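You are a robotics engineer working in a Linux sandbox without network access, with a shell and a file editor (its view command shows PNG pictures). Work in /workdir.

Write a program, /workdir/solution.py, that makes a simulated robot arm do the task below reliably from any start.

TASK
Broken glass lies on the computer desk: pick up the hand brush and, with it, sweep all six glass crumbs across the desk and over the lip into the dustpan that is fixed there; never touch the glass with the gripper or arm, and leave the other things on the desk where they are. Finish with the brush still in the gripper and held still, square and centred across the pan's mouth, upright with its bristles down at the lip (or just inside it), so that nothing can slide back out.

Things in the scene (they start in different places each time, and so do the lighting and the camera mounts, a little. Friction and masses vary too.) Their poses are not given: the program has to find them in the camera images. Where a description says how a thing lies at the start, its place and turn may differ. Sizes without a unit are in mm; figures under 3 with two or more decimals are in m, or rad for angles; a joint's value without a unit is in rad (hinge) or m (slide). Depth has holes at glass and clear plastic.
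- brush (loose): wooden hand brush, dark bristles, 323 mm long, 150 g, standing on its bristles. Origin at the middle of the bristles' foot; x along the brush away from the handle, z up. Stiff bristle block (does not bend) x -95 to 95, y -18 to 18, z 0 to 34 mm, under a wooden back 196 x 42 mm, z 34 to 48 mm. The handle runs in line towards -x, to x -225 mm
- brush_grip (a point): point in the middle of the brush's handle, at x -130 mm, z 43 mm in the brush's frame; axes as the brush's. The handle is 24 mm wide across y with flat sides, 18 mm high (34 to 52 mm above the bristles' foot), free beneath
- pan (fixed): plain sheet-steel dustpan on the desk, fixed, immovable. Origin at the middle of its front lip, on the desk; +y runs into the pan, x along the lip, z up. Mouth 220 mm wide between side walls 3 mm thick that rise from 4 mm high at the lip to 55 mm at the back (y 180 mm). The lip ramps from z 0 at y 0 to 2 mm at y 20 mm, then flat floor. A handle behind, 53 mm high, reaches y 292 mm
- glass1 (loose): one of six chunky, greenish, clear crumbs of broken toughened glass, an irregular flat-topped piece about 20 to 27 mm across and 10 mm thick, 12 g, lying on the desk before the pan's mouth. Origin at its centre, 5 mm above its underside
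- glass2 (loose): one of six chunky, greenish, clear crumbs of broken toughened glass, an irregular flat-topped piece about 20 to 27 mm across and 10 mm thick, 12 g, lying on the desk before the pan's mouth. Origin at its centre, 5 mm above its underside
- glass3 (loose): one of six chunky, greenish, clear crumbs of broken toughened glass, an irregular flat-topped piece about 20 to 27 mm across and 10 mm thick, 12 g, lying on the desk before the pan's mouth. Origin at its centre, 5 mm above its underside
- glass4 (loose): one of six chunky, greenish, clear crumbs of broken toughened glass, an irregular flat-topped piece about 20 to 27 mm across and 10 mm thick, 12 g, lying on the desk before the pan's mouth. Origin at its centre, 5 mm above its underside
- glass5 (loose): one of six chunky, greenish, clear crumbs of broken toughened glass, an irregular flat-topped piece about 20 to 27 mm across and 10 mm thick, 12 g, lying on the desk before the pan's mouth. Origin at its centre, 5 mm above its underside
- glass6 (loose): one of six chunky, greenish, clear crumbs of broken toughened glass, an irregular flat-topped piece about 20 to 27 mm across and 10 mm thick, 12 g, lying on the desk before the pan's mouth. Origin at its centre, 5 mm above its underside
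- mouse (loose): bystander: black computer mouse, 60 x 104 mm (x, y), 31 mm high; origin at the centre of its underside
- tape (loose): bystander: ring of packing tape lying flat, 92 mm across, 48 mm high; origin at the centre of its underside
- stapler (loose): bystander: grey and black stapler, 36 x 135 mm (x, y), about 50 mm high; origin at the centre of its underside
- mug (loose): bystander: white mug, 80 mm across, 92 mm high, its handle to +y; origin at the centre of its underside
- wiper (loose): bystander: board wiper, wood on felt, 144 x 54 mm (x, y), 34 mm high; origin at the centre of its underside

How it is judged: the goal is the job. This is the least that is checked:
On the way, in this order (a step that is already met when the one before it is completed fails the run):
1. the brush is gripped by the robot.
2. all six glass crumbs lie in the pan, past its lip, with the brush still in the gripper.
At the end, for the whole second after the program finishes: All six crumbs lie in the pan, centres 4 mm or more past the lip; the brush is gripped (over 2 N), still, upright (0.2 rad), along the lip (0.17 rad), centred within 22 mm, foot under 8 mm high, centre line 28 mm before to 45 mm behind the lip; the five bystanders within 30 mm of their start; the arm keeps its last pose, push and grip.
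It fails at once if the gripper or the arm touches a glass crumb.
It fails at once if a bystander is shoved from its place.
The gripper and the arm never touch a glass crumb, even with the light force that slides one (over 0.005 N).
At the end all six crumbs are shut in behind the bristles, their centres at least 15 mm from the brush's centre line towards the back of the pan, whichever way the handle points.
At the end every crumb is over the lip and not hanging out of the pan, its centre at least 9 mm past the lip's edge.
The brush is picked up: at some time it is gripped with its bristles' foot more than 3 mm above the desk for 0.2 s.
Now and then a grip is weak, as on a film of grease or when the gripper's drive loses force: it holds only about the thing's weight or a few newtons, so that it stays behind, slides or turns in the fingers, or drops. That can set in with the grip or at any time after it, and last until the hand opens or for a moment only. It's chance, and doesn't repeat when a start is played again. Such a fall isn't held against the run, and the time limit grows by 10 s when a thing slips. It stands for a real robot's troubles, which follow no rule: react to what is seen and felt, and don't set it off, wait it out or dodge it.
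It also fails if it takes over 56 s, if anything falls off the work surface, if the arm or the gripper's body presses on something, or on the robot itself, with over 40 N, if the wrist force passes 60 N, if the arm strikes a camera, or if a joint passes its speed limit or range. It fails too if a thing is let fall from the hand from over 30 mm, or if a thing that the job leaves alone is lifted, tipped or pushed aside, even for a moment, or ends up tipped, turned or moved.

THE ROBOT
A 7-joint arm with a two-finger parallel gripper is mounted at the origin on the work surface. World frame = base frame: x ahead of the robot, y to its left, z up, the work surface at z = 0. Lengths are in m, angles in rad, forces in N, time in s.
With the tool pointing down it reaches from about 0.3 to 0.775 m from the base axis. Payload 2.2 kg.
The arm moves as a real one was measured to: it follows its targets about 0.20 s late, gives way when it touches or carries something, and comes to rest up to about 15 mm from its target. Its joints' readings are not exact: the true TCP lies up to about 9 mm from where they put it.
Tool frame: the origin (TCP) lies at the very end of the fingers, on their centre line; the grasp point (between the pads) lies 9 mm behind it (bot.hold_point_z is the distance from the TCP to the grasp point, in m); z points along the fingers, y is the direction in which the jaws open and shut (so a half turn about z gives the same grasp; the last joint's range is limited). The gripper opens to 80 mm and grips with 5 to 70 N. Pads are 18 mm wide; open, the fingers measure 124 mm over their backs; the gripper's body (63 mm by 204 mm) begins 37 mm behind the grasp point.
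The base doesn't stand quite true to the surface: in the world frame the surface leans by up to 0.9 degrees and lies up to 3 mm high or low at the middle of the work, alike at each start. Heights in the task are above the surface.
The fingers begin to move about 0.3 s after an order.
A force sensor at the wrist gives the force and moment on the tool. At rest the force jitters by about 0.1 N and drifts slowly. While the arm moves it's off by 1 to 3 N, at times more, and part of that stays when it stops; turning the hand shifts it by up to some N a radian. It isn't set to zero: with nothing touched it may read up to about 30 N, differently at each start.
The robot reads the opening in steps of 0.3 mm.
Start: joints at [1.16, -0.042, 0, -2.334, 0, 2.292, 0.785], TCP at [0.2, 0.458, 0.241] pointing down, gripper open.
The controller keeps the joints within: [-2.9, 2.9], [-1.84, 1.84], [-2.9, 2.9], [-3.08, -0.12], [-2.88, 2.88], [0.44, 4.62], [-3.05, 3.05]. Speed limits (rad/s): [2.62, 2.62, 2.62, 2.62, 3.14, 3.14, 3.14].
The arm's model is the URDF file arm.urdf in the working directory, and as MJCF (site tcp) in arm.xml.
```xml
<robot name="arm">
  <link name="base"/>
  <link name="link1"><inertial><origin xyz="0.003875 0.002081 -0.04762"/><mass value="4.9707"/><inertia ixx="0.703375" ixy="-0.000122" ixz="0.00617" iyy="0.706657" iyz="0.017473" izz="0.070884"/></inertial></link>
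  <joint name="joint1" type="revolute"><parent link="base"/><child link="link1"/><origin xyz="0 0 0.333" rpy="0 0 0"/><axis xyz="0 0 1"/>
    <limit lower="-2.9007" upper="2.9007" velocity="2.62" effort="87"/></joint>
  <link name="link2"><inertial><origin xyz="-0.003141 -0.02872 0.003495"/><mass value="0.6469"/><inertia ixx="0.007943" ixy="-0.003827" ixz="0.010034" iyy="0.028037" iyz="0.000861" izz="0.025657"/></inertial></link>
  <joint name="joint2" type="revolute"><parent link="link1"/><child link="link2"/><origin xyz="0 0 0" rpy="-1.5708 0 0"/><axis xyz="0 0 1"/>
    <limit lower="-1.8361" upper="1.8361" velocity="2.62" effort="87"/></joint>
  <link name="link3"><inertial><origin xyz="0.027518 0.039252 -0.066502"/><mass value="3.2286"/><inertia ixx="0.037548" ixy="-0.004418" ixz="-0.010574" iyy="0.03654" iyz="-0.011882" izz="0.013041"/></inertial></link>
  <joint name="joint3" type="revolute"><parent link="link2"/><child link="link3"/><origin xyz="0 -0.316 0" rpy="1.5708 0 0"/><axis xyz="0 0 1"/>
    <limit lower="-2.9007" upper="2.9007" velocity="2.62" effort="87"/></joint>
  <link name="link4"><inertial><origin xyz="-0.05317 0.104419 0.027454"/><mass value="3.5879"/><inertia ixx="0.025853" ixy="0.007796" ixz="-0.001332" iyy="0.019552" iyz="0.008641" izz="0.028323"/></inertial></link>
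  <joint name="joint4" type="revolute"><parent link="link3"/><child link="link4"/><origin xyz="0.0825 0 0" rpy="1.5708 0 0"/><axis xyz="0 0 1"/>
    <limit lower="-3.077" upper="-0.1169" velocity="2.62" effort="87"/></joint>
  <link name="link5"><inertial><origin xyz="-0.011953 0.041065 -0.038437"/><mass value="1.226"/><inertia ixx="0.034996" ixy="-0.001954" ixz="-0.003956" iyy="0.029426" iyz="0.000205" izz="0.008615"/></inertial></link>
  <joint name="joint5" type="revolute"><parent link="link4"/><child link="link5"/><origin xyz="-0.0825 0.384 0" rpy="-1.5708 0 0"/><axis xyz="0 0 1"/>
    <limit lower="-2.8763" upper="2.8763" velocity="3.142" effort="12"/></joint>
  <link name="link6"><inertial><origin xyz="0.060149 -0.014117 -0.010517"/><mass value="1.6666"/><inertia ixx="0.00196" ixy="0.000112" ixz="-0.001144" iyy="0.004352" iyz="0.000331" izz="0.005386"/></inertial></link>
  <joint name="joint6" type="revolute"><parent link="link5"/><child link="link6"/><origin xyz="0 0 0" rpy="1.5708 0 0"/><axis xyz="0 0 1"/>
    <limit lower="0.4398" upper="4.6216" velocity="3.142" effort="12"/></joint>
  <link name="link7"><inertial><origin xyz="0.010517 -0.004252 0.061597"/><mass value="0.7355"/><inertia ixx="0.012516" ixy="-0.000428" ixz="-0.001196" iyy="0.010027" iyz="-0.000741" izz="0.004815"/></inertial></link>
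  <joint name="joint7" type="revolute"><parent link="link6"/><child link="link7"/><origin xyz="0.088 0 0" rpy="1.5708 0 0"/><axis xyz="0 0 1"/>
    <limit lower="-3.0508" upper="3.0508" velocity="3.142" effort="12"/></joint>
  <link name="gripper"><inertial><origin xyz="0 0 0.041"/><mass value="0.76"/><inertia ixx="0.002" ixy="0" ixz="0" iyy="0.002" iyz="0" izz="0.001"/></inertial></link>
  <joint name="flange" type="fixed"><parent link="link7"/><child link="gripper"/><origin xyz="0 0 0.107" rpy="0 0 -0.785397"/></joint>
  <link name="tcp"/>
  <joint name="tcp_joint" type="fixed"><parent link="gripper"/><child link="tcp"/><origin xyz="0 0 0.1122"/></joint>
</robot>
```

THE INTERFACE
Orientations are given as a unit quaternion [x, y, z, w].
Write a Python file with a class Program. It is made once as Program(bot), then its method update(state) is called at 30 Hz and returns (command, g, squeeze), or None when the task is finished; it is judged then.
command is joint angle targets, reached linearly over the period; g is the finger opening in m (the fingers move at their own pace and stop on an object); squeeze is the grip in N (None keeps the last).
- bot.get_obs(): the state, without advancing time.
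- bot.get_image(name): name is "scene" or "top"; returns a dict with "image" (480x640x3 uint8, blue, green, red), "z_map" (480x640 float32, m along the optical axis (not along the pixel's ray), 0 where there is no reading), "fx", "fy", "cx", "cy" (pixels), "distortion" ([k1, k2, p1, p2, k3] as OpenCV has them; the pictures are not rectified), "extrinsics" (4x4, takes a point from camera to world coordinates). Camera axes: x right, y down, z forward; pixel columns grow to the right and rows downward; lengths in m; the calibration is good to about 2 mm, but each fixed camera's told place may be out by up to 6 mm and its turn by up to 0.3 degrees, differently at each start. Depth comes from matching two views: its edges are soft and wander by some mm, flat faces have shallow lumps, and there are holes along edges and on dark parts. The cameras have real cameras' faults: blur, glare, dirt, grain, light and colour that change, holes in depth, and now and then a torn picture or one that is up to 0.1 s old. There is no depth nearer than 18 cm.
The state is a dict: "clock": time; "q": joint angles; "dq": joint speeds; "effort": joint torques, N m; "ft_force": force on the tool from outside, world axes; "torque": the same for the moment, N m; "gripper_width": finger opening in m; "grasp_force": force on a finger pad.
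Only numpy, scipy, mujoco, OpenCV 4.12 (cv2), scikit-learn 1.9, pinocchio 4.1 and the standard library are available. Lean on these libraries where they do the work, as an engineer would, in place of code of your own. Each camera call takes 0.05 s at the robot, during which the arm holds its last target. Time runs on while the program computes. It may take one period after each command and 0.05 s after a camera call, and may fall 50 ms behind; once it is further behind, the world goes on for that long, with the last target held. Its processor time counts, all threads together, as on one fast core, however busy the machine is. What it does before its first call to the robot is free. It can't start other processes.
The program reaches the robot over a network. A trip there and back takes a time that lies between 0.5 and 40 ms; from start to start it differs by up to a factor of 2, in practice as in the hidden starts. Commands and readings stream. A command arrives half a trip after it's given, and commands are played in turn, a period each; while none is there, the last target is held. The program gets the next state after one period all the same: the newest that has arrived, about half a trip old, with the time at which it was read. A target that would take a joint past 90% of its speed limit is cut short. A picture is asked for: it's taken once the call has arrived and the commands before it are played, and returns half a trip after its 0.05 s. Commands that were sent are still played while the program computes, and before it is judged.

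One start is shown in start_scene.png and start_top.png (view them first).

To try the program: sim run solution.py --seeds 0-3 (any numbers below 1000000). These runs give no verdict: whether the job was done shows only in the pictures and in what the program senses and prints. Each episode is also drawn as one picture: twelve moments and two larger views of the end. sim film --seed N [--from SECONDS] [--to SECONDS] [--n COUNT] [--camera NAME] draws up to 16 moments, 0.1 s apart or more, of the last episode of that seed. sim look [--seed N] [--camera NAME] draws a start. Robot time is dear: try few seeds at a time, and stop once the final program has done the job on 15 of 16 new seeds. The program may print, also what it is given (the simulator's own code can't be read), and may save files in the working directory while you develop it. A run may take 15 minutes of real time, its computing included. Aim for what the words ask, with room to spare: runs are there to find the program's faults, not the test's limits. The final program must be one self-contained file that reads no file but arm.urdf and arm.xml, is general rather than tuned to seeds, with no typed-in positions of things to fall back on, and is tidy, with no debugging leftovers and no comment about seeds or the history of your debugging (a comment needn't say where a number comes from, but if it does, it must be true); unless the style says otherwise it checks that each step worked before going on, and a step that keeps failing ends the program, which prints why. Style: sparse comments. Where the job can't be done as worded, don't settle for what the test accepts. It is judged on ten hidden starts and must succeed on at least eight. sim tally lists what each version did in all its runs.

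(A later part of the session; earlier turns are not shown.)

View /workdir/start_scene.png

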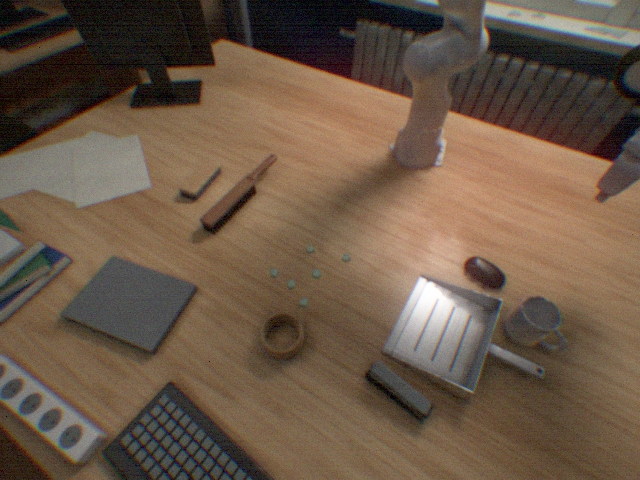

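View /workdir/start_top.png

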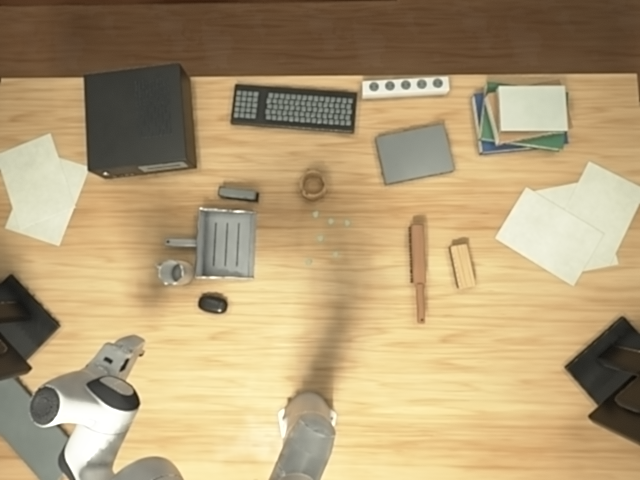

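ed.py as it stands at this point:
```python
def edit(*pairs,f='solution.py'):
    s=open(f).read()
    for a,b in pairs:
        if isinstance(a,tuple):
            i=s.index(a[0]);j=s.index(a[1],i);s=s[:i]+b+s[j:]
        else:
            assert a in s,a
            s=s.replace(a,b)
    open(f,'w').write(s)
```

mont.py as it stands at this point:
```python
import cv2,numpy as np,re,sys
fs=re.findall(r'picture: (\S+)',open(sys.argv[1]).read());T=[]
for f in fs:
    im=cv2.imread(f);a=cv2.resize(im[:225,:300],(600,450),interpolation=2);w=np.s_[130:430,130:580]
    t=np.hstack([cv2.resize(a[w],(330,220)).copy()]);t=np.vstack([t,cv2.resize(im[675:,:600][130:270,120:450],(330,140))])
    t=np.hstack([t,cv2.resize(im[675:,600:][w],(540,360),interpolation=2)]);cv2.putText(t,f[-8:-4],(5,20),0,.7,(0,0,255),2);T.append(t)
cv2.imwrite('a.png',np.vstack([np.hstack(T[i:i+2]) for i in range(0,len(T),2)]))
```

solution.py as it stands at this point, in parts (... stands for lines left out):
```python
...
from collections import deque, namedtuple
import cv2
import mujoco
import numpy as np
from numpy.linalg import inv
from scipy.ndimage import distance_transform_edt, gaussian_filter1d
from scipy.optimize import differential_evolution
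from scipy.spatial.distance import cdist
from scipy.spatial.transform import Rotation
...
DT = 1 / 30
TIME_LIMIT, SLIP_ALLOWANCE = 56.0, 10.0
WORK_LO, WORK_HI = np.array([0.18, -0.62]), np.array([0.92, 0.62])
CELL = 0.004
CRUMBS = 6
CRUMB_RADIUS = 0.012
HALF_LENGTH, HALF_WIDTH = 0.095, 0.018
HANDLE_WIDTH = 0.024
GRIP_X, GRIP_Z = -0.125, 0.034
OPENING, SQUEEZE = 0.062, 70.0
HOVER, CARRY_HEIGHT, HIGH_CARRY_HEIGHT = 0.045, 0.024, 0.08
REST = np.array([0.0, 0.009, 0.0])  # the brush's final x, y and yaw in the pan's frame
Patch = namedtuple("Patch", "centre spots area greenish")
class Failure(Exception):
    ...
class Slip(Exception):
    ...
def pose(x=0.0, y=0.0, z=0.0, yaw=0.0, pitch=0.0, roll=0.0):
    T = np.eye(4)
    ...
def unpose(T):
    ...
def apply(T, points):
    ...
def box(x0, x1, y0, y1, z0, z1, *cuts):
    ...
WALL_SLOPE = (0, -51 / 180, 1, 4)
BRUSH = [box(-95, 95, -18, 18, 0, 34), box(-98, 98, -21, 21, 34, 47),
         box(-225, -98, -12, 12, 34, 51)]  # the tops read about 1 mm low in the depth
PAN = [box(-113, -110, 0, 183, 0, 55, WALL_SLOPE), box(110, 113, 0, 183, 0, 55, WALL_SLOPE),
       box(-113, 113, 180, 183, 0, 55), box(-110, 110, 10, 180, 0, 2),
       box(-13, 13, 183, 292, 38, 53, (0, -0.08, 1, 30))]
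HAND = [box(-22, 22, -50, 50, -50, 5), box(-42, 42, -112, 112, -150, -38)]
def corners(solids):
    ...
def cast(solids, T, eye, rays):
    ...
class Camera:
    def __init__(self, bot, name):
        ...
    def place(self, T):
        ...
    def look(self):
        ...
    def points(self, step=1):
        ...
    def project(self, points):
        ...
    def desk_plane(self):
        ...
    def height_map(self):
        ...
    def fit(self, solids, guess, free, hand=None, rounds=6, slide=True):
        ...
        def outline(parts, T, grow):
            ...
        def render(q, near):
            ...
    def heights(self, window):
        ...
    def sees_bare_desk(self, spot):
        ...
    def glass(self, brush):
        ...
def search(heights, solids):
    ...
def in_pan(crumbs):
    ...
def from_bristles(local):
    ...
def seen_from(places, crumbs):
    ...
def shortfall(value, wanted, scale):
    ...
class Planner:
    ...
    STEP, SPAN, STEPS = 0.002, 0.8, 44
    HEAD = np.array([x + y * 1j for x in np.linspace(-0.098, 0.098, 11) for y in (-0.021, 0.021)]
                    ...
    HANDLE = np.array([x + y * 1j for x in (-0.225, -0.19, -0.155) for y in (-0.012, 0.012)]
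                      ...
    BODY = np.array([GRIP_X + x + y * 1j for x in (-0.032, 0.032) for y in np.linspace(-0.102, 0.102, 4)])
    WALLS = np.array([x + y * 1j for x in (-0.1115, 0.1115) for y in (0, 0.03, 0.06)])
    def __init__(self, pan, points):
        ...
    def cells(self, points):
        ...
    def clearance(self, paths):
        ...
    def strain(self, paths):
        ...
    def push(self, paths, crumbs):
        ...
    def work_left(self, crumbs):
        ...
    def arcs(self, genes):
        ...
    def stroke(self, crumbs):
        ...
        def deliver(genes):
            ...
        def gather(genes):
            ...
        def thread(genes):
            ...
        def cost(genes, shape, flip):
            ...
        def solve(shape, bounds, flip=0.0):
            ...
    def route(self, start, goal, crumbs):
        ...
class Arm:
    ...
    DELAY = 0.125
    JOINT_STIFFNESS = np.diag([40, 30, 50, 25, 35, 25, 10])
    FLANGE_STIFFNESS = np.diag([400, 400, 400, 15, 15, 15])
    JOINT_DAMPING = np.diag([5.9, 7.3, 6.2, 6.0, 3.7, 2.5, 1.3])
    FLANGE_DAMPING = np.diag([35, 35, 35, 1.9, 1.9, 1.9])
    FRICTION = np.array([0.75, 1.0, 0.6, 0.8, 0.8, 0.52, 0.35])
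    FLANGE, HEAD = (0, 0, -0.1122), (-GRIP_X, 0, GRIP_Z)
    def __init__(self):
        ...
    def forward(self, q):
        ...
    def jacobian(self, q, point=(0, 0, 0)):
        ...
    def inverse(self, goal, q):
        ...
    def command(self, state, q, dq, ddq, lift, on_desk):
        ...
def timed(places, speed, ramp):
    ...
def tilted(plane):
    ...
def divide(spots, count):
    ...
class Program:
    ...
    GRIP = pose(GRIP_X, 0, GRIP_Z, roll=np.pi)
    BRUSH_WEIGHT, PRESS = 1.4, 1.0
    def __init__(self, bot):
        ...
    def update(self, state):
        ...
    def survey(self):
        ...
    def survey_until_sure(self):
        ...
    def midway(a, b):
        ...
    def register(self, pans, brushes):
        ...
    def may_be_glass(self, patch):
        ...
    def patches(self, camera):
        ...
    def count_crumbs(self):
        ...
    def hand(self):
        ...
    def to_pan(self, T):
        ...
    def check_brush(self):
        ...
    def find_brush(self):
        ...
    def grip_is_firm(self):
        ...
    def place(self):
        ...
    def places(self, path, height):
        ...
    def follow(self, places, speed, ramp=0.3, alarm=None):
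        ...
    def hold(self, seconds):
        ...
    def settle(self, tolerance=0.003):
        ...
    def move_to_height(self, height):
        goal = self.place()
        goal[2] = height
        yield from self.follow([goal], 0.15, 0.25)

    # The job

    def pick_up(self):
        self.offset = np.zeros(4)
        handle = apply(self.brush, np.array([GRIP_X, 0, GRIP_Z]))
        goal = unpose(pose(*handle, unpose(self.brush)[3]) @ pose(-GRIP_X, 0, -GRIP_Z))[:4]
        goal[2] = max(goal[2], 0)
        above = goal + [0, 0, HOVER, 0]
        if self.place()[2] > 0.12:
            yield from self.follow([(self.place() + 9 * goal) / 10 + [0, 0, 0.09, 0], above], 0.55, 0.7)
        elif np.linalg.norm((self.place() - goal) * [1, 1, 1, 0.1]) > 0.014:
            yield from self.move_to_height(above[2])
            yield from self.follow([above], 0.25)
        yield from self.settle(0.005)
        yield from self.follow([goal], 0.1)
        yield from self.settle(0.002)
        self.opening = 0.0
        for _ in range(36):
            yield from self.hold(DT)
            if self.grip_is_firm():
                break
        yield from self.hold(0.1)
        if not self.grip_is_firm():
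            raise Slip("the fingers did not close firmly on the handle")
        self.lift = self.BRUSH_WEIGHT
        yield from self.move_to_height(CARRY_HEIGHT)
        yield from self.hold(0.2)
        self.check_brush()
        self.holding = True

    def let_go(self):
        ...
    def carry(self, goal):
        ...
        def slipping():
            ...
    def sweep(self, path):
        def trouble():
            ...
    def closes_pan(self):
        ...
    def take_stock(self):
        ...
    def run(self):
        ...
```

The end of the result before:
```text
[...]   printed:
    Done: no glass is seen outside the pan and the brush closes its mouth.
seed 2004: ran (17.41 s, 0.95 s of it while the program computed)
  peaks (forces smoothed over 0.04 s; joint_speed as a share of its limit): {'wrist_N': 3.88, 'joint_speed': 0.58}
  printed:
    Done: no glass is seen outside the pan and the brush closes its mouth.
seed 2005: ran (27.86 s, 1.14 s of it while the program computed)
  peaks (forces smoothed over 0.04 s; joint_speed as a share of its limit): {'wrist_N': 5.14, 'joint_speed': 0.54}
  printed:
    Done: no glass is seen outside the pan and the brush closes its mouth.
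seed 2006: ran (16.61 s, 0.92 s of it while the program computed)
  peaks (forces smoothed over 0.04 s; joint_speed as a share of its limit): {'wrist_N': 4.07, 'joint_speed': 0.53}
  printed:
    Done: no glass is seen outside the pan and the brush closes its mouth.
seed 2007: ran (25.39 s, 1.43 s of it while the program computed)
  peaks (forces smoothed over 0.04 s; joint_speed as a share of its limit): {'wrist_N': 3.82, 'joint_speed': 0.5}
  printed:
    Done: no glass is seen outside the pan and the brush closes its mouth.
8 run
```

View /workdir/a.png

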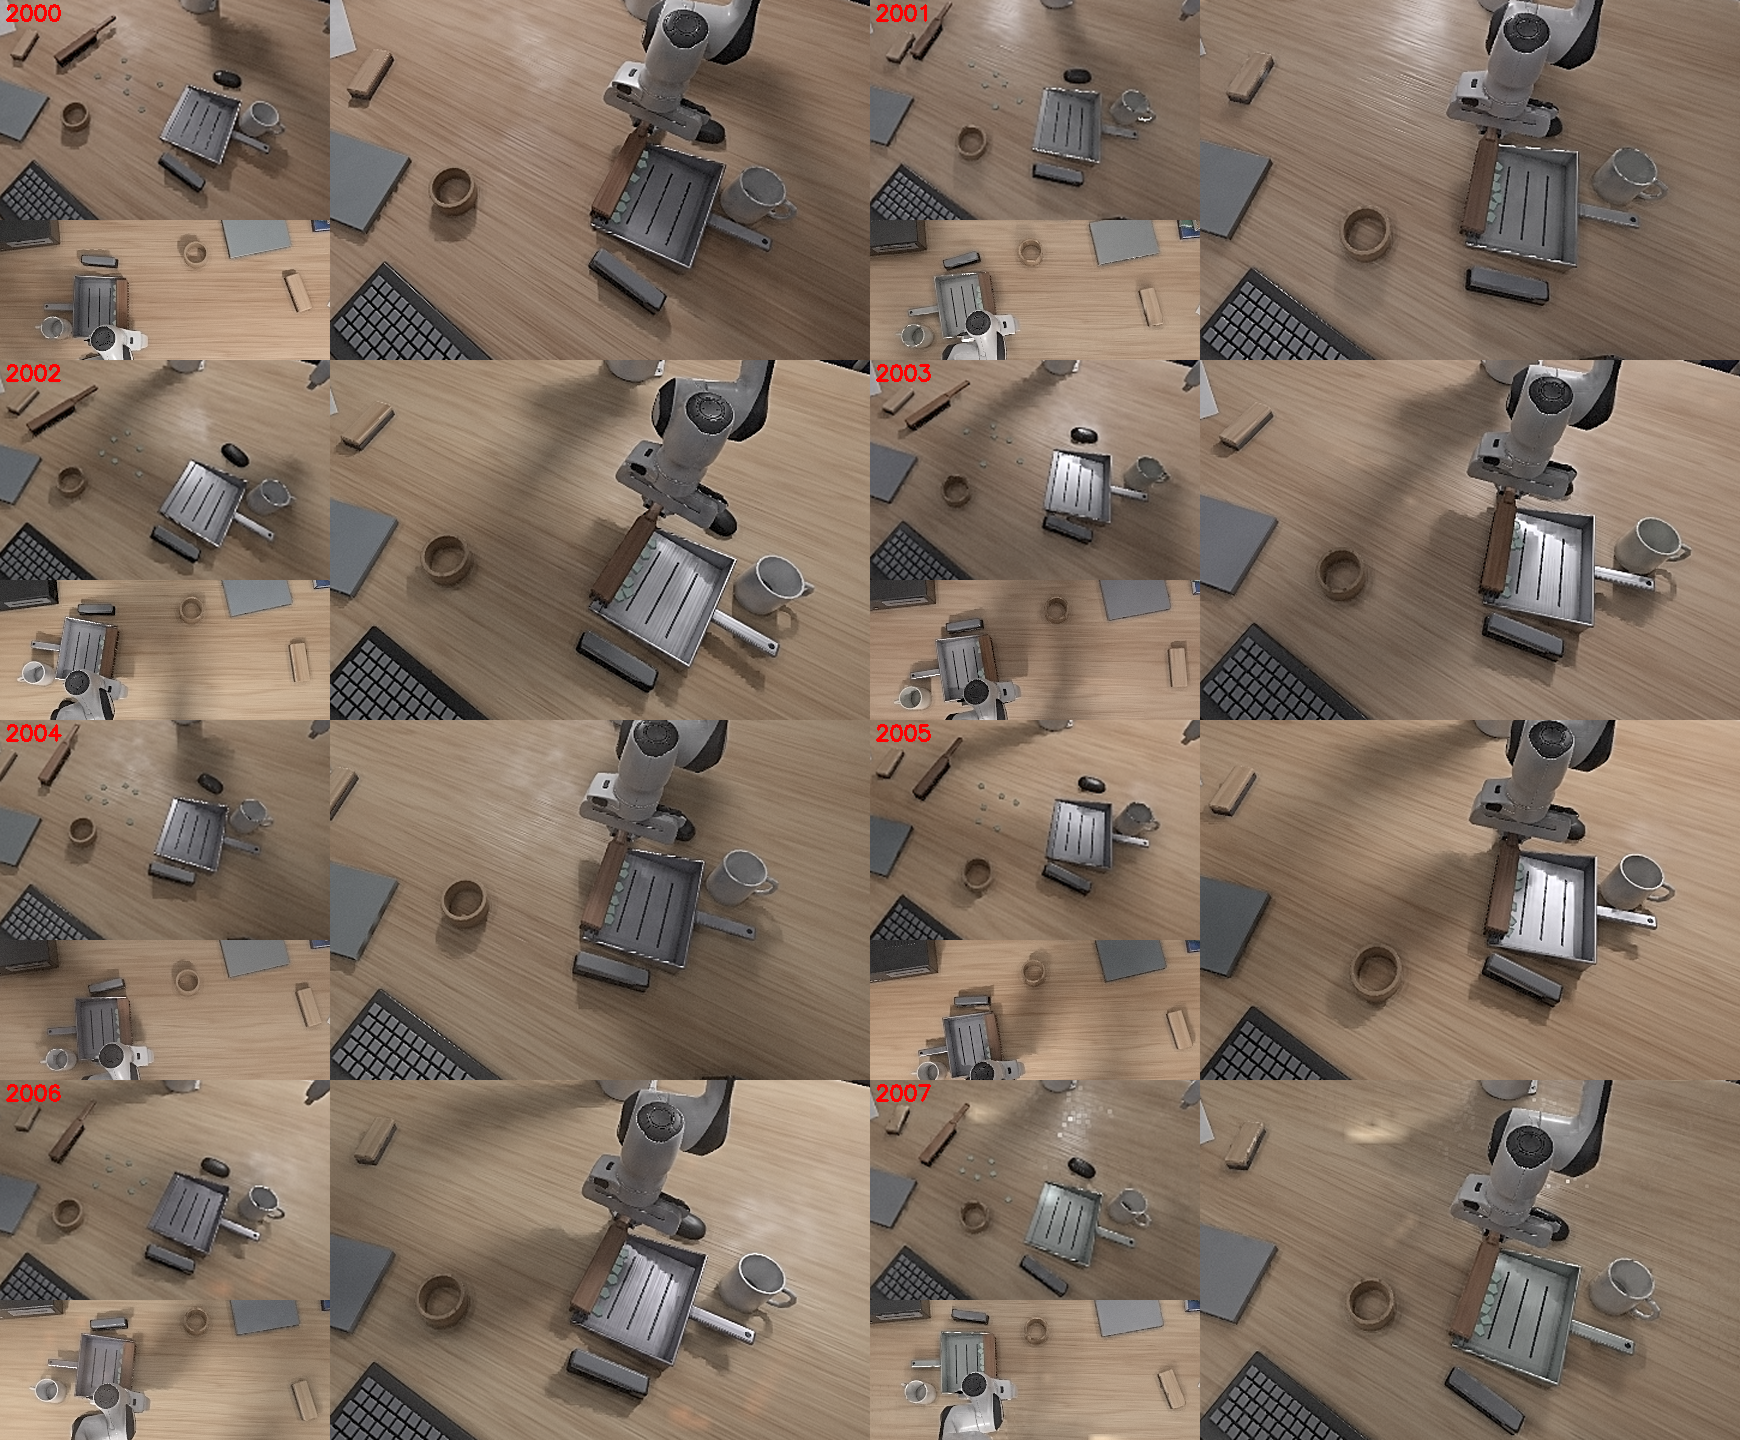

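```bash
cd /workdir; a=$(sim film --seed 2000 --from 6 --to 24 --n 16 --camera scene | cut -d' ' -f2); b=$(sim film --seed 1005 --from 6 --to 24 --n 16 --camera scene| cut -d' ' -f2); python - $a $b <<'E'
import cv2,sys,numpy as np
R=[]
for f in sys.argv[1:]:
    im=cv2.imread(f);T=[]
    for i in range(16):
        t=im[i//4*225:i//4*225+225,i%4*300:i%4*300+300];c=cv2.resize(t[50:160,70:180],(240,240),interpolation=2);c[:16,:80]=t[:16,:80];T.append(c)
    R+=[np.hstack(T[:8]),np.hstack(T[8:])]
cv2.imwrite('a.png',np.vstack(R))
E
```

View /workdir/a.png

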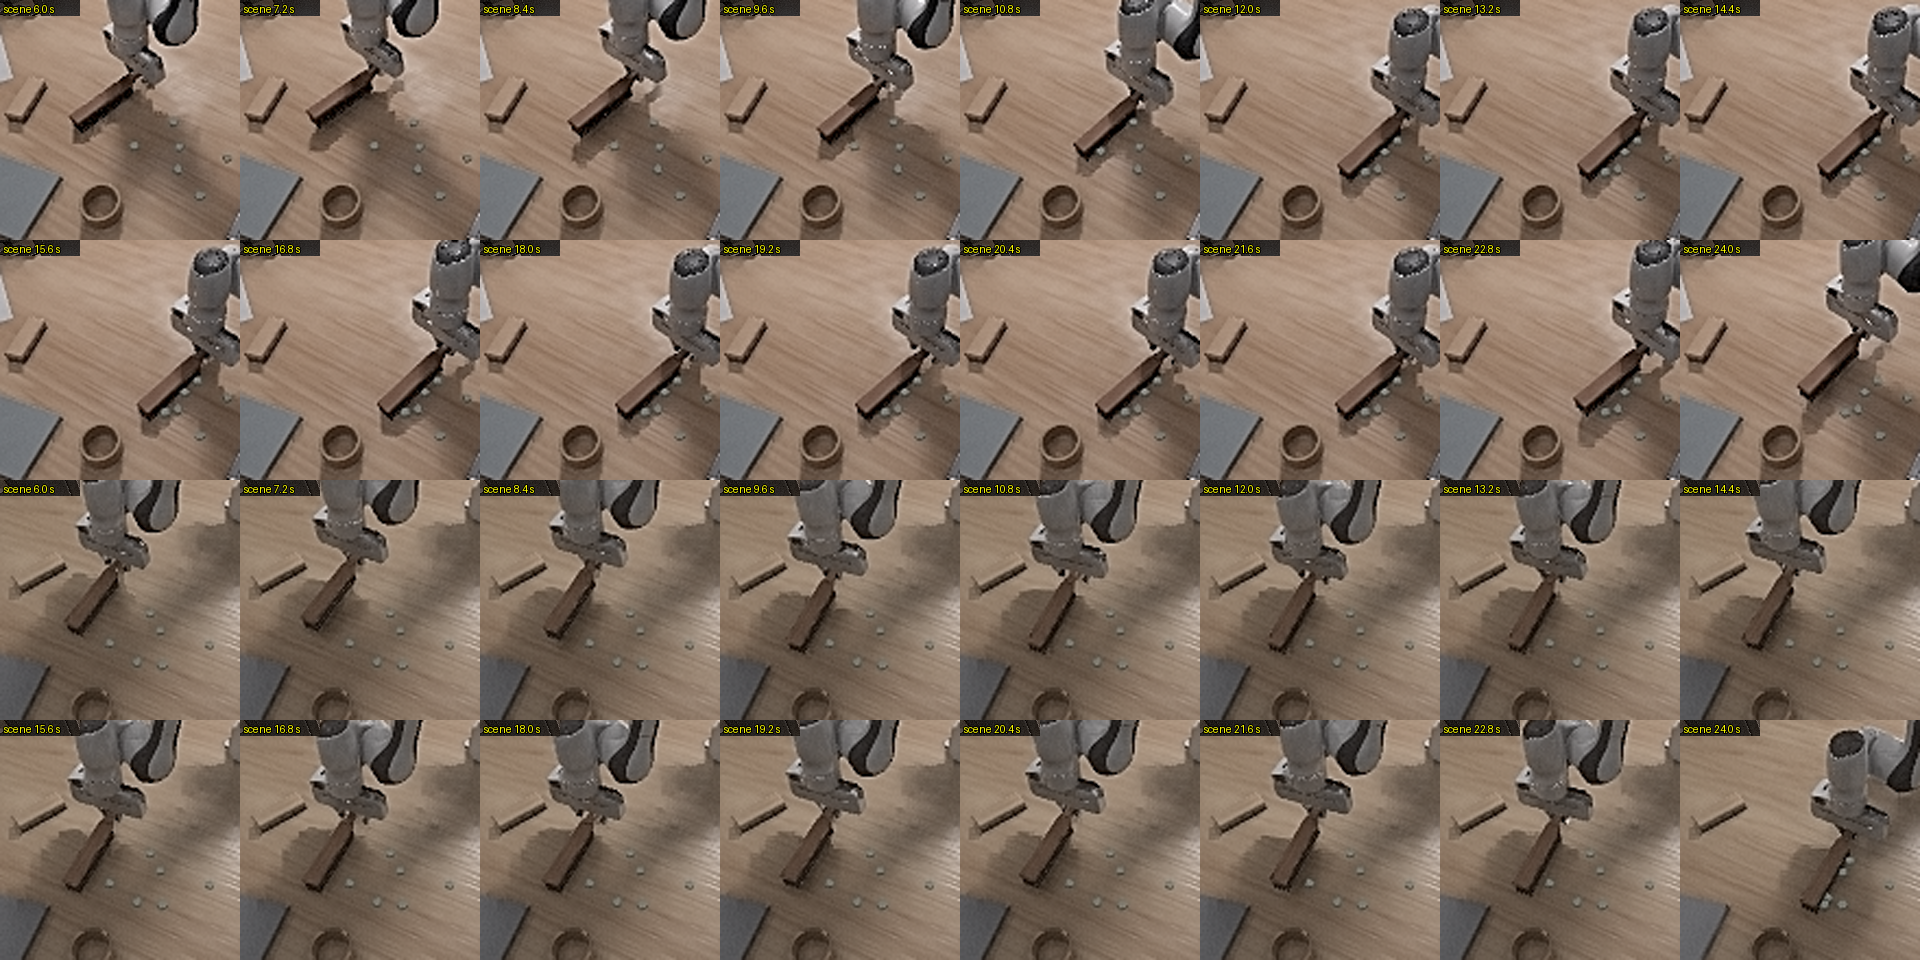

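```bash
cd /workdir; python - <<'E'
from ed import edit
edit(("    def pick_up(self):\n        self.offset = np.zeros(4)\n","    def pick_up(self):\n        self.offset, self.faltered = np.zeros(4), False\n"))
E
sim run solution.py --seeds 3000-3007 | tee r3.txt | grep -v -e drawn -e printed; python mont.py r3.txt
```

View /workdir/a.png

```text
seed 3000: ran (26.37 s, 1.93 s of it while the program computed)
  peaks (forces smoothed over 0.04 s; joint_speed as a share of its limit): {'wrist_N': 2.64, 'joint_speed': 0.56}
    Gripping again: the brush moved in the fingers.
    Done: no glass is seen outside the pan and the brush closes its mouth.
seed 3001: ran (16.74 s, 0.86 s of it while the program computed)
  peaks (forces smoothed over 0.04 s; joint_speed as a share of its limit): {'wrist_N': 4.51, 'joint_speed': 0.54}
    Done: no glass is seen outside the pan and the brush closes its mouth.
seed 3002: ran (23.64 s, 0.87 s of it while the program computed)
  peaks (forces smoothed over 0.04 s; joint_speed as a share of its limit): {'wrist_N': 5.69, 'joint_speed': 0.52}
    Gripping again: the brush moved in the fingers.
    Done: no glass is seen outside the pan and the brush closes its mouth.
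seed 3003: ran (26.07 s, 1.16 s of it while the program computed)
  peaks (forces smoothed over 0.04 s; joint_speed as a share of its limit): {'wrist_N': 5.36, 'joint_speed': 0.55}
    Done: no glass is seen outside the pan and the brush closes its mouth.
seed 3004: ran (16.96 s, 0.87 s of it while the program computed)
  peaks (forces smoothed over 0.04 s; joint_speed as a share of its limit): {'wrist_N': 4.61, 'joint_speed': 0.52}
    Done: no glass is seen outside the pan and the brush closes its mouth.
seed 3005: ran (39.9 s, 3.76 s of it while the program computed)
  peaks (forces smoothed over 0.04 s; joint_speed as a share of its limit): {'wrist_N': 6.93, 'joint_speed': 0.51}
    Done: no glass is seen outside the pan and the brush closes its mouth.
seed 3006: ran (39.07 s, 3.34 s of it while the program computed)
  peaks (forces smoothed over 0.04 s; joint_speed as a share of its limit): {'wrist_N': 5.29, 'joint_speed': 0.51}
    Done: no glass is seen outside the pan and the brush closes its mouth.
seed 3007: ran (25.95 s, 1.19 s of it while the program computed)
  peaks (forces smoothed over 0.04 s; joint_speed as a share of its limit): {'wrist_N': 4.29, 'joint_speed': 0.51}
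    Done: no glass is seen outside the pan and the brush closes its mouth.
8 run
```

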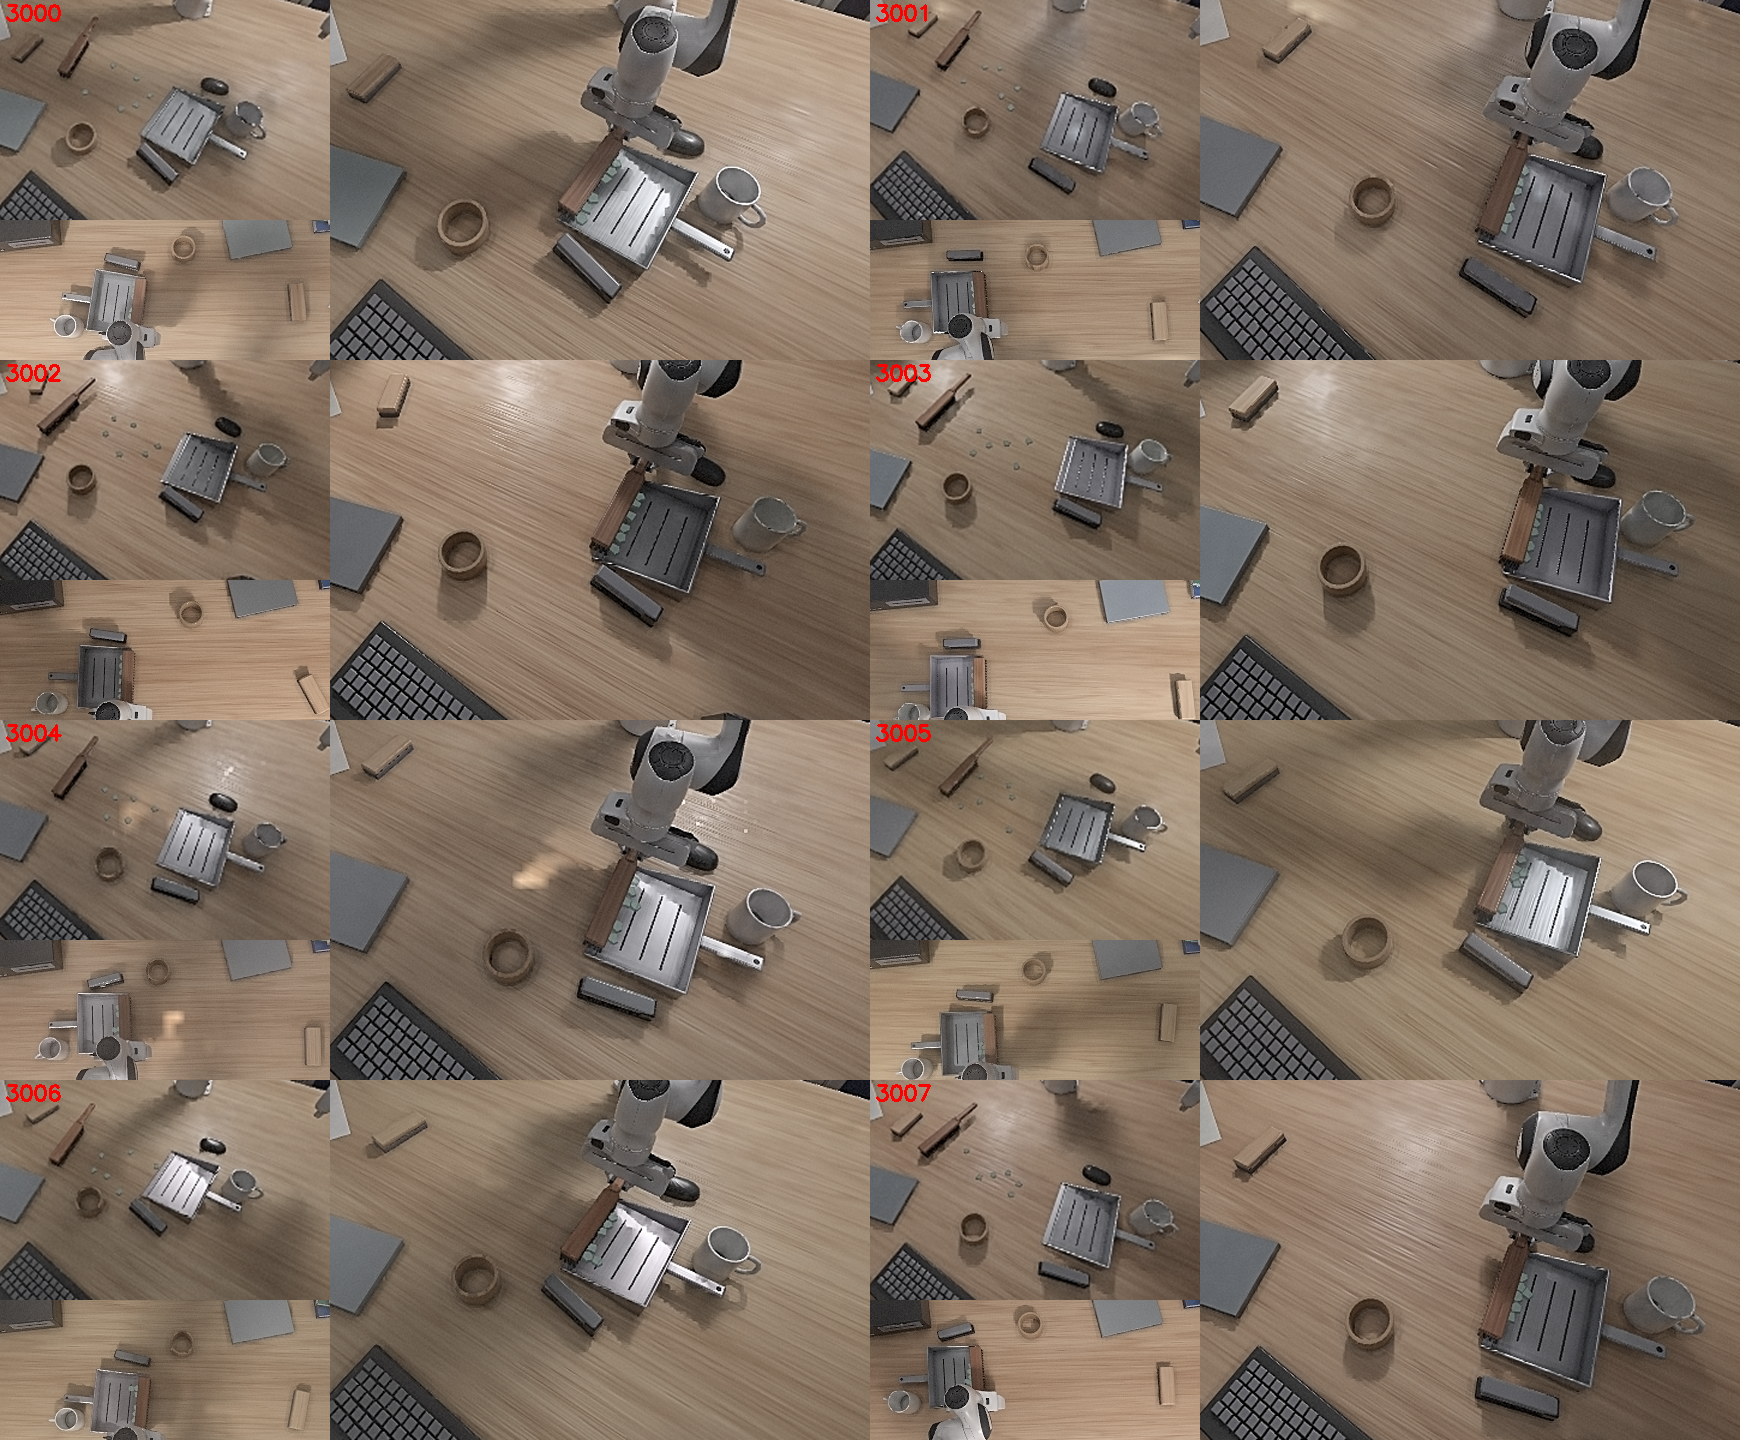

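```bash
cd /workdir; sim run solution.py --seeds 3008-3015 | tee r4.txt | grep -v -e drawn -e printed; python mont.py r4.txt
python - <<'E'
import cv2,numpy as np,re
T=[]
for f in re.findall(r'picture: (\S+)',open('r3.txt').read()+open('r4.txt').read()):
    im=cv2.imread(f,0);a,b=im[:225,:300],im[450:675,900:];T.append(cv2.resize(np.dstack([b,b,a])[50:220,50:290],None,fx=2,fy=2,interpolation=2))
cv2.imwrite('b.png',np.vstack([np.hstack(T[i:i+4]) for i in range(0,16,4)]))
E
sim tally | tail -15
```

View /workdir/a.png

View /workdir/b.png

```text
seed 3008: ran (26.29 s, 1.21 s of it while the program computed)
  peaks (forces smoothed over 0.04 s; joint_speed as a share of its limit): {'wrist_N': 4.48, 'joint_speed': 0.56}
    Done: no glass is seen outside the pan and the brush closes its mouth.
seed 3009: ran (17.12 s, 1.11 s of it while the program computed)
  peaks (forces smoothed over 0.04 s; joint_speed as a share of its limit): {'wrist_N': 3.27, 'joint_speed': 0.51}
    Done: no glass is seen outside the pan and the brush closes its mouth.
seed 3010: ran (16.87 s, 0.95 s of it while the program computed)
  peaks (forces smoothed over 0.04 s; joint_speed as a share of its limit): {'wrist_N': 5.47, 'joint_speed': 0.57}
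    Done: no glass is seen outside the pan and the brush closes its mouth.
seed 3011: ran (28.12 s, 1.59 s of it while the program computed)
  peaks (forces smoothed over 0.04 s; joint_speed as a share of its limit): {'wrist_N': 3.08, 'joint_speed': 0.58}
    Done: no glass is seen outside the pan and the brush closes its mouth.
seed 3012: ran (33.58 s, 2.6 s of it while the program computed)
  peaks (forces smoothed over 0.04 s; joint_speed as a share of its limit): {'wrist_N': 5.22, 'joint_speed': 0.62}
    Done: no glass is seen outside the pan and the brush closes its mouth.
seed 3013: ran (24.55 s, 1.95 s of it while the program computed)
  peaks (forces smoothed over 0.04 s; joint_speed as a share of its limit): {'wrist_N': 4.28, 'joint_speed': 0.5}
    Gripping again: the brush moved in the fingers.
    Done: no glass is seen outside the pan and the brush closes its mouth.
seed 3014: ran (28.13 s, 1.48 s of it while the program computed)
  peaks (forces smoothed over 0.04 s; joint_speed as a share of its limit): {'wrist_N': 7.76, 'joint_speed': 0.56}
    Done: no glass is seen outside the pan and the brush closes its mouth.
seed 3015: ran (27.3 s, 2.34 s of it while the program computed)
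  peaks (forces smoothed over 0.04 s; joint_speed as a share of its limit): {'wrist_N': 5.65, 'joint_speed': 0.53}
    Done: no glass is seen outside the pan and the brush closes its mouth.
8 run
versions 1-5: 27 runs
version 6, dbg.py: 3 runs, on seeds 7,11,14; peak wrist force 18 N, highest fall 0 mm, largest shift of a thing to be left alone 0 mm
version 7, dbg.py: 4 runs, on seeds 7-9,14; peak wrist force 6 N, highest fall 0 mm, largest shift of a thing to be left alone 0 mm
version 8, dbg.py: 6 runs, on seeds 1-3,14,17,22; peak wrist force 6 N, highest fall 0 mm, largest shift of a thing to be left alone 0 mm
version 9, drop.py: 1 runs, on seeds 4; peak wrist force 15 N, highest fall 12 mm, largest shift of a thing to be left alone 0 mm
version 10, drop.py: 1 runs, on seeds 6; peak wrist force 3 N, highest fall 0 mm, largest shift of a thing to be left alone 0 mm
version 11, drop.py: 1 runs, on seeds 21; peak wrist force 6 N, highest fall 12 mm, largest shift of a thing to be left alone 0 mm
version 12, drop.py: 1 runs, on seeds 4; peak wrist force 6 N, highest fall 12 mm, largest shift of a thing to be left alone 0 mm
version 13, drop.py: 1 runs, on seeds 21; peak wrist force 5 N, highest fall 12 mm, largest shift of a thing to be left alone 0 mm
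version 14, solution.py: 8 runs, on seeds 1000-1007; peak wrist force 7 N, highest fall 0 mm, largest shift of a thing to be left alone 0 mm
version 15, dbg.py: 1 runs, on seeds 1002; peak wrist force 5 N, highest fall 0 mm, largest shift of a thing to be left alone 0 mm
version 16, solution.py: 9 runs, on seeds 1002,2000-2007; peak wrist force 7 N, highest fall 0 mm, largest shift of a thing to be left alone 0 mm
version 17, solution.py as it stands: 16 runs, on seeds 3000-3015; peak wrist force 8 N, highest fall 0 mm, largest shift of a thing to be left alone 0 mm
```

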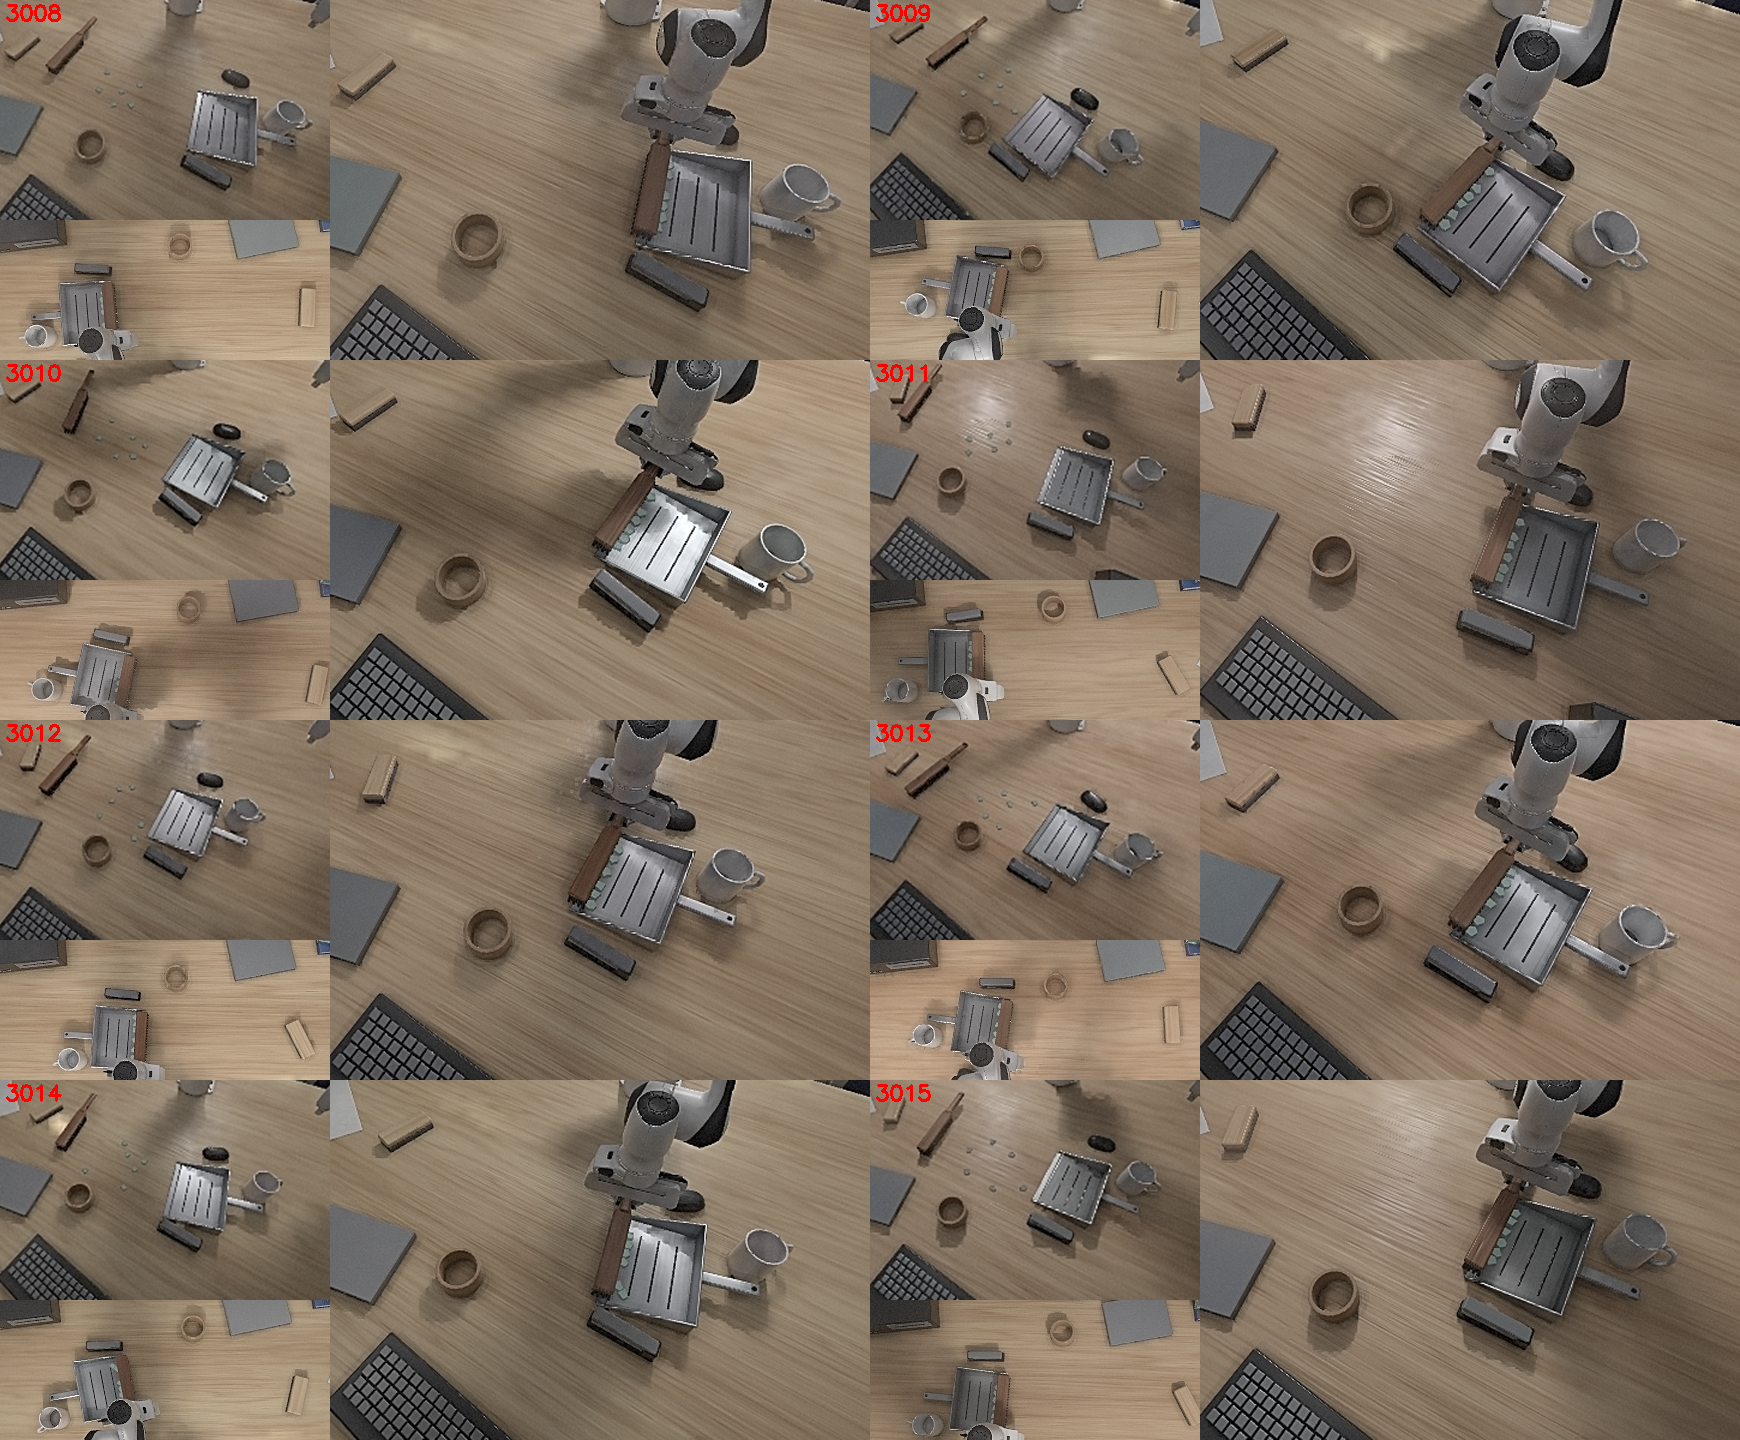

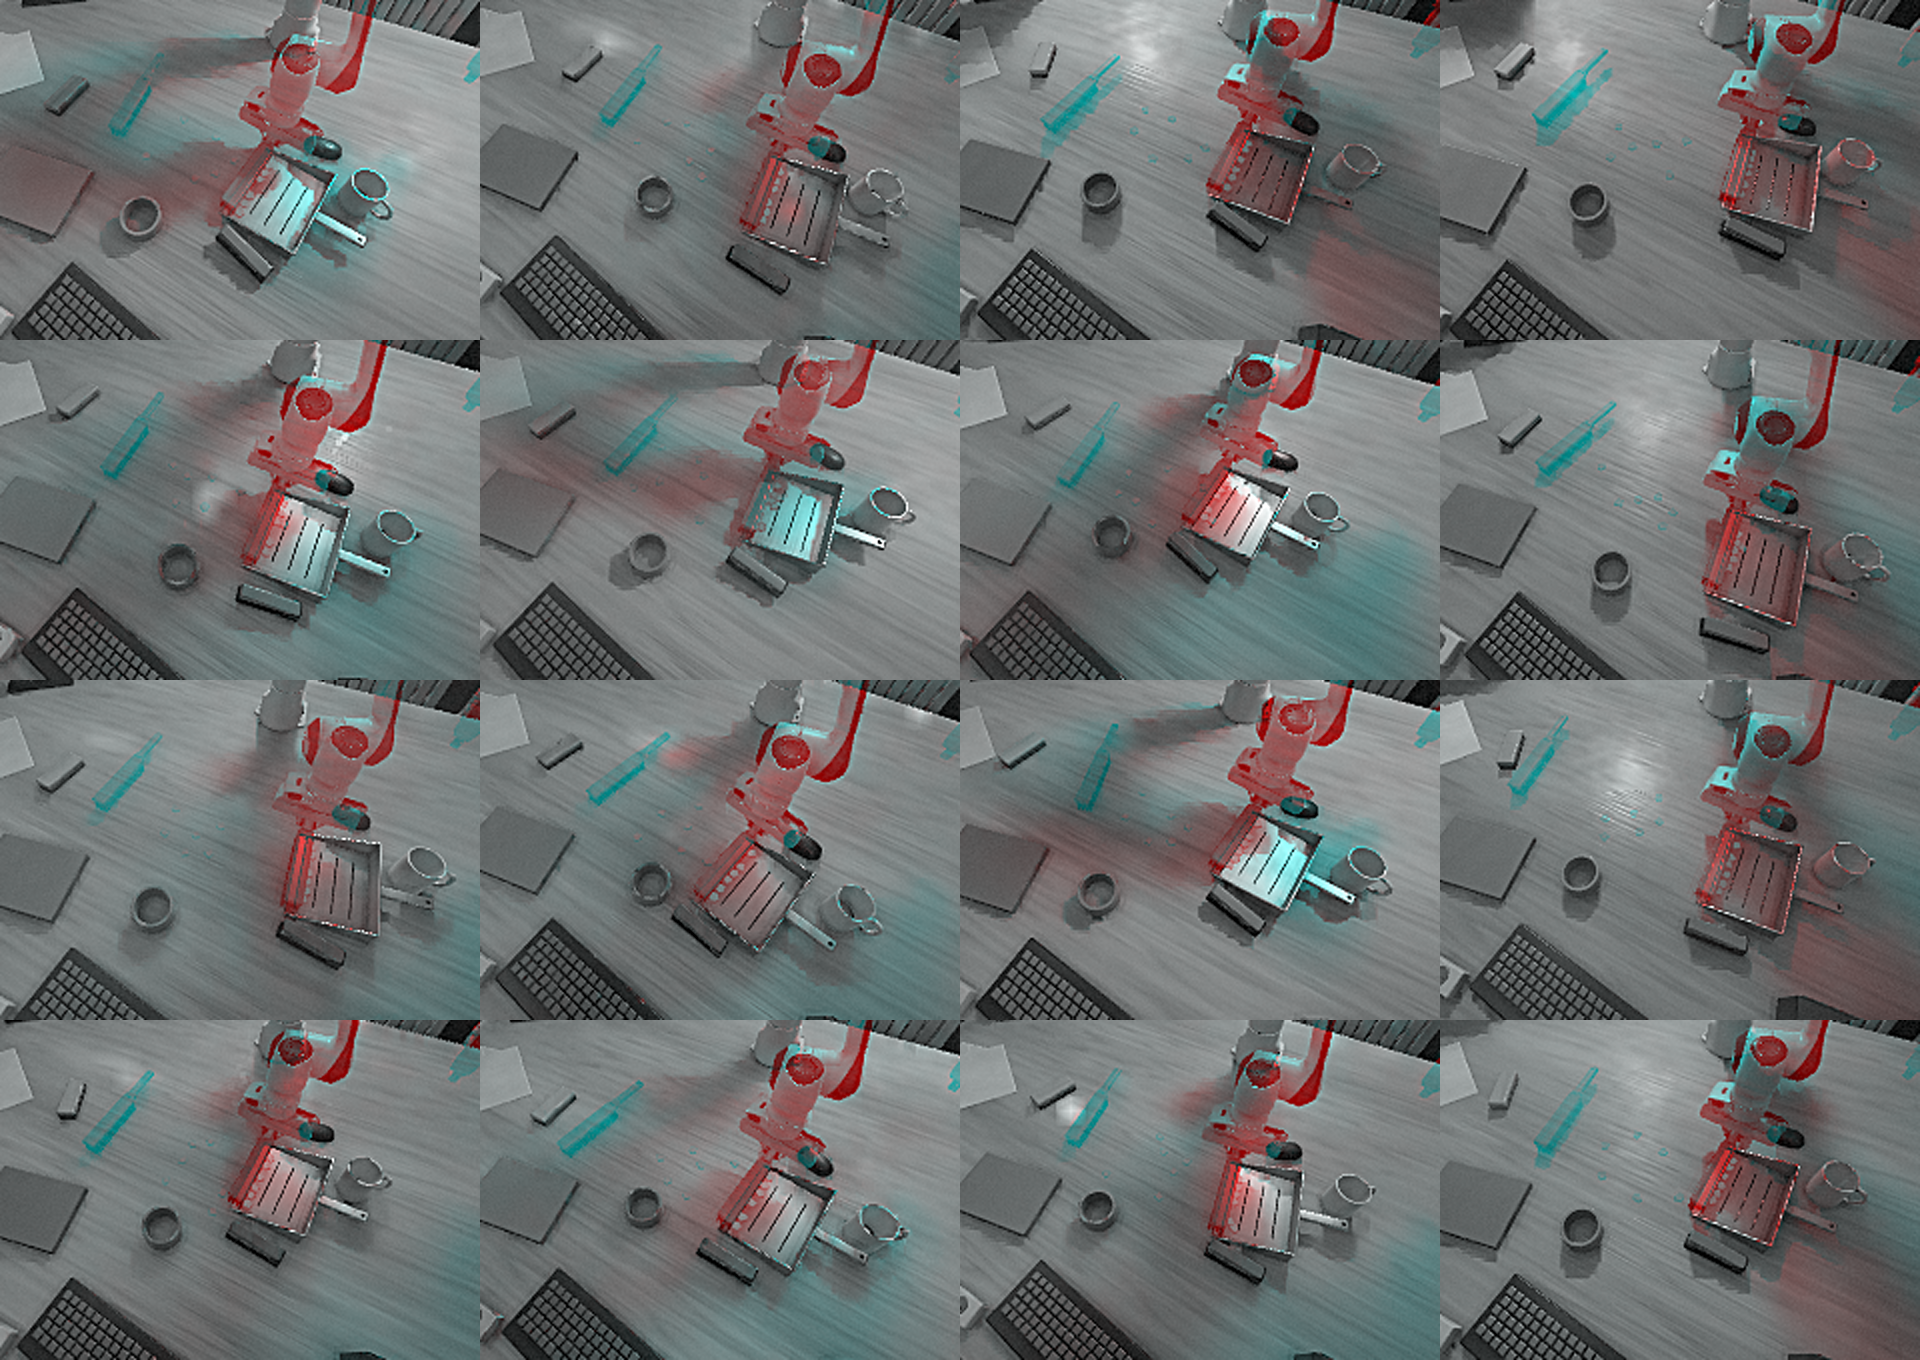

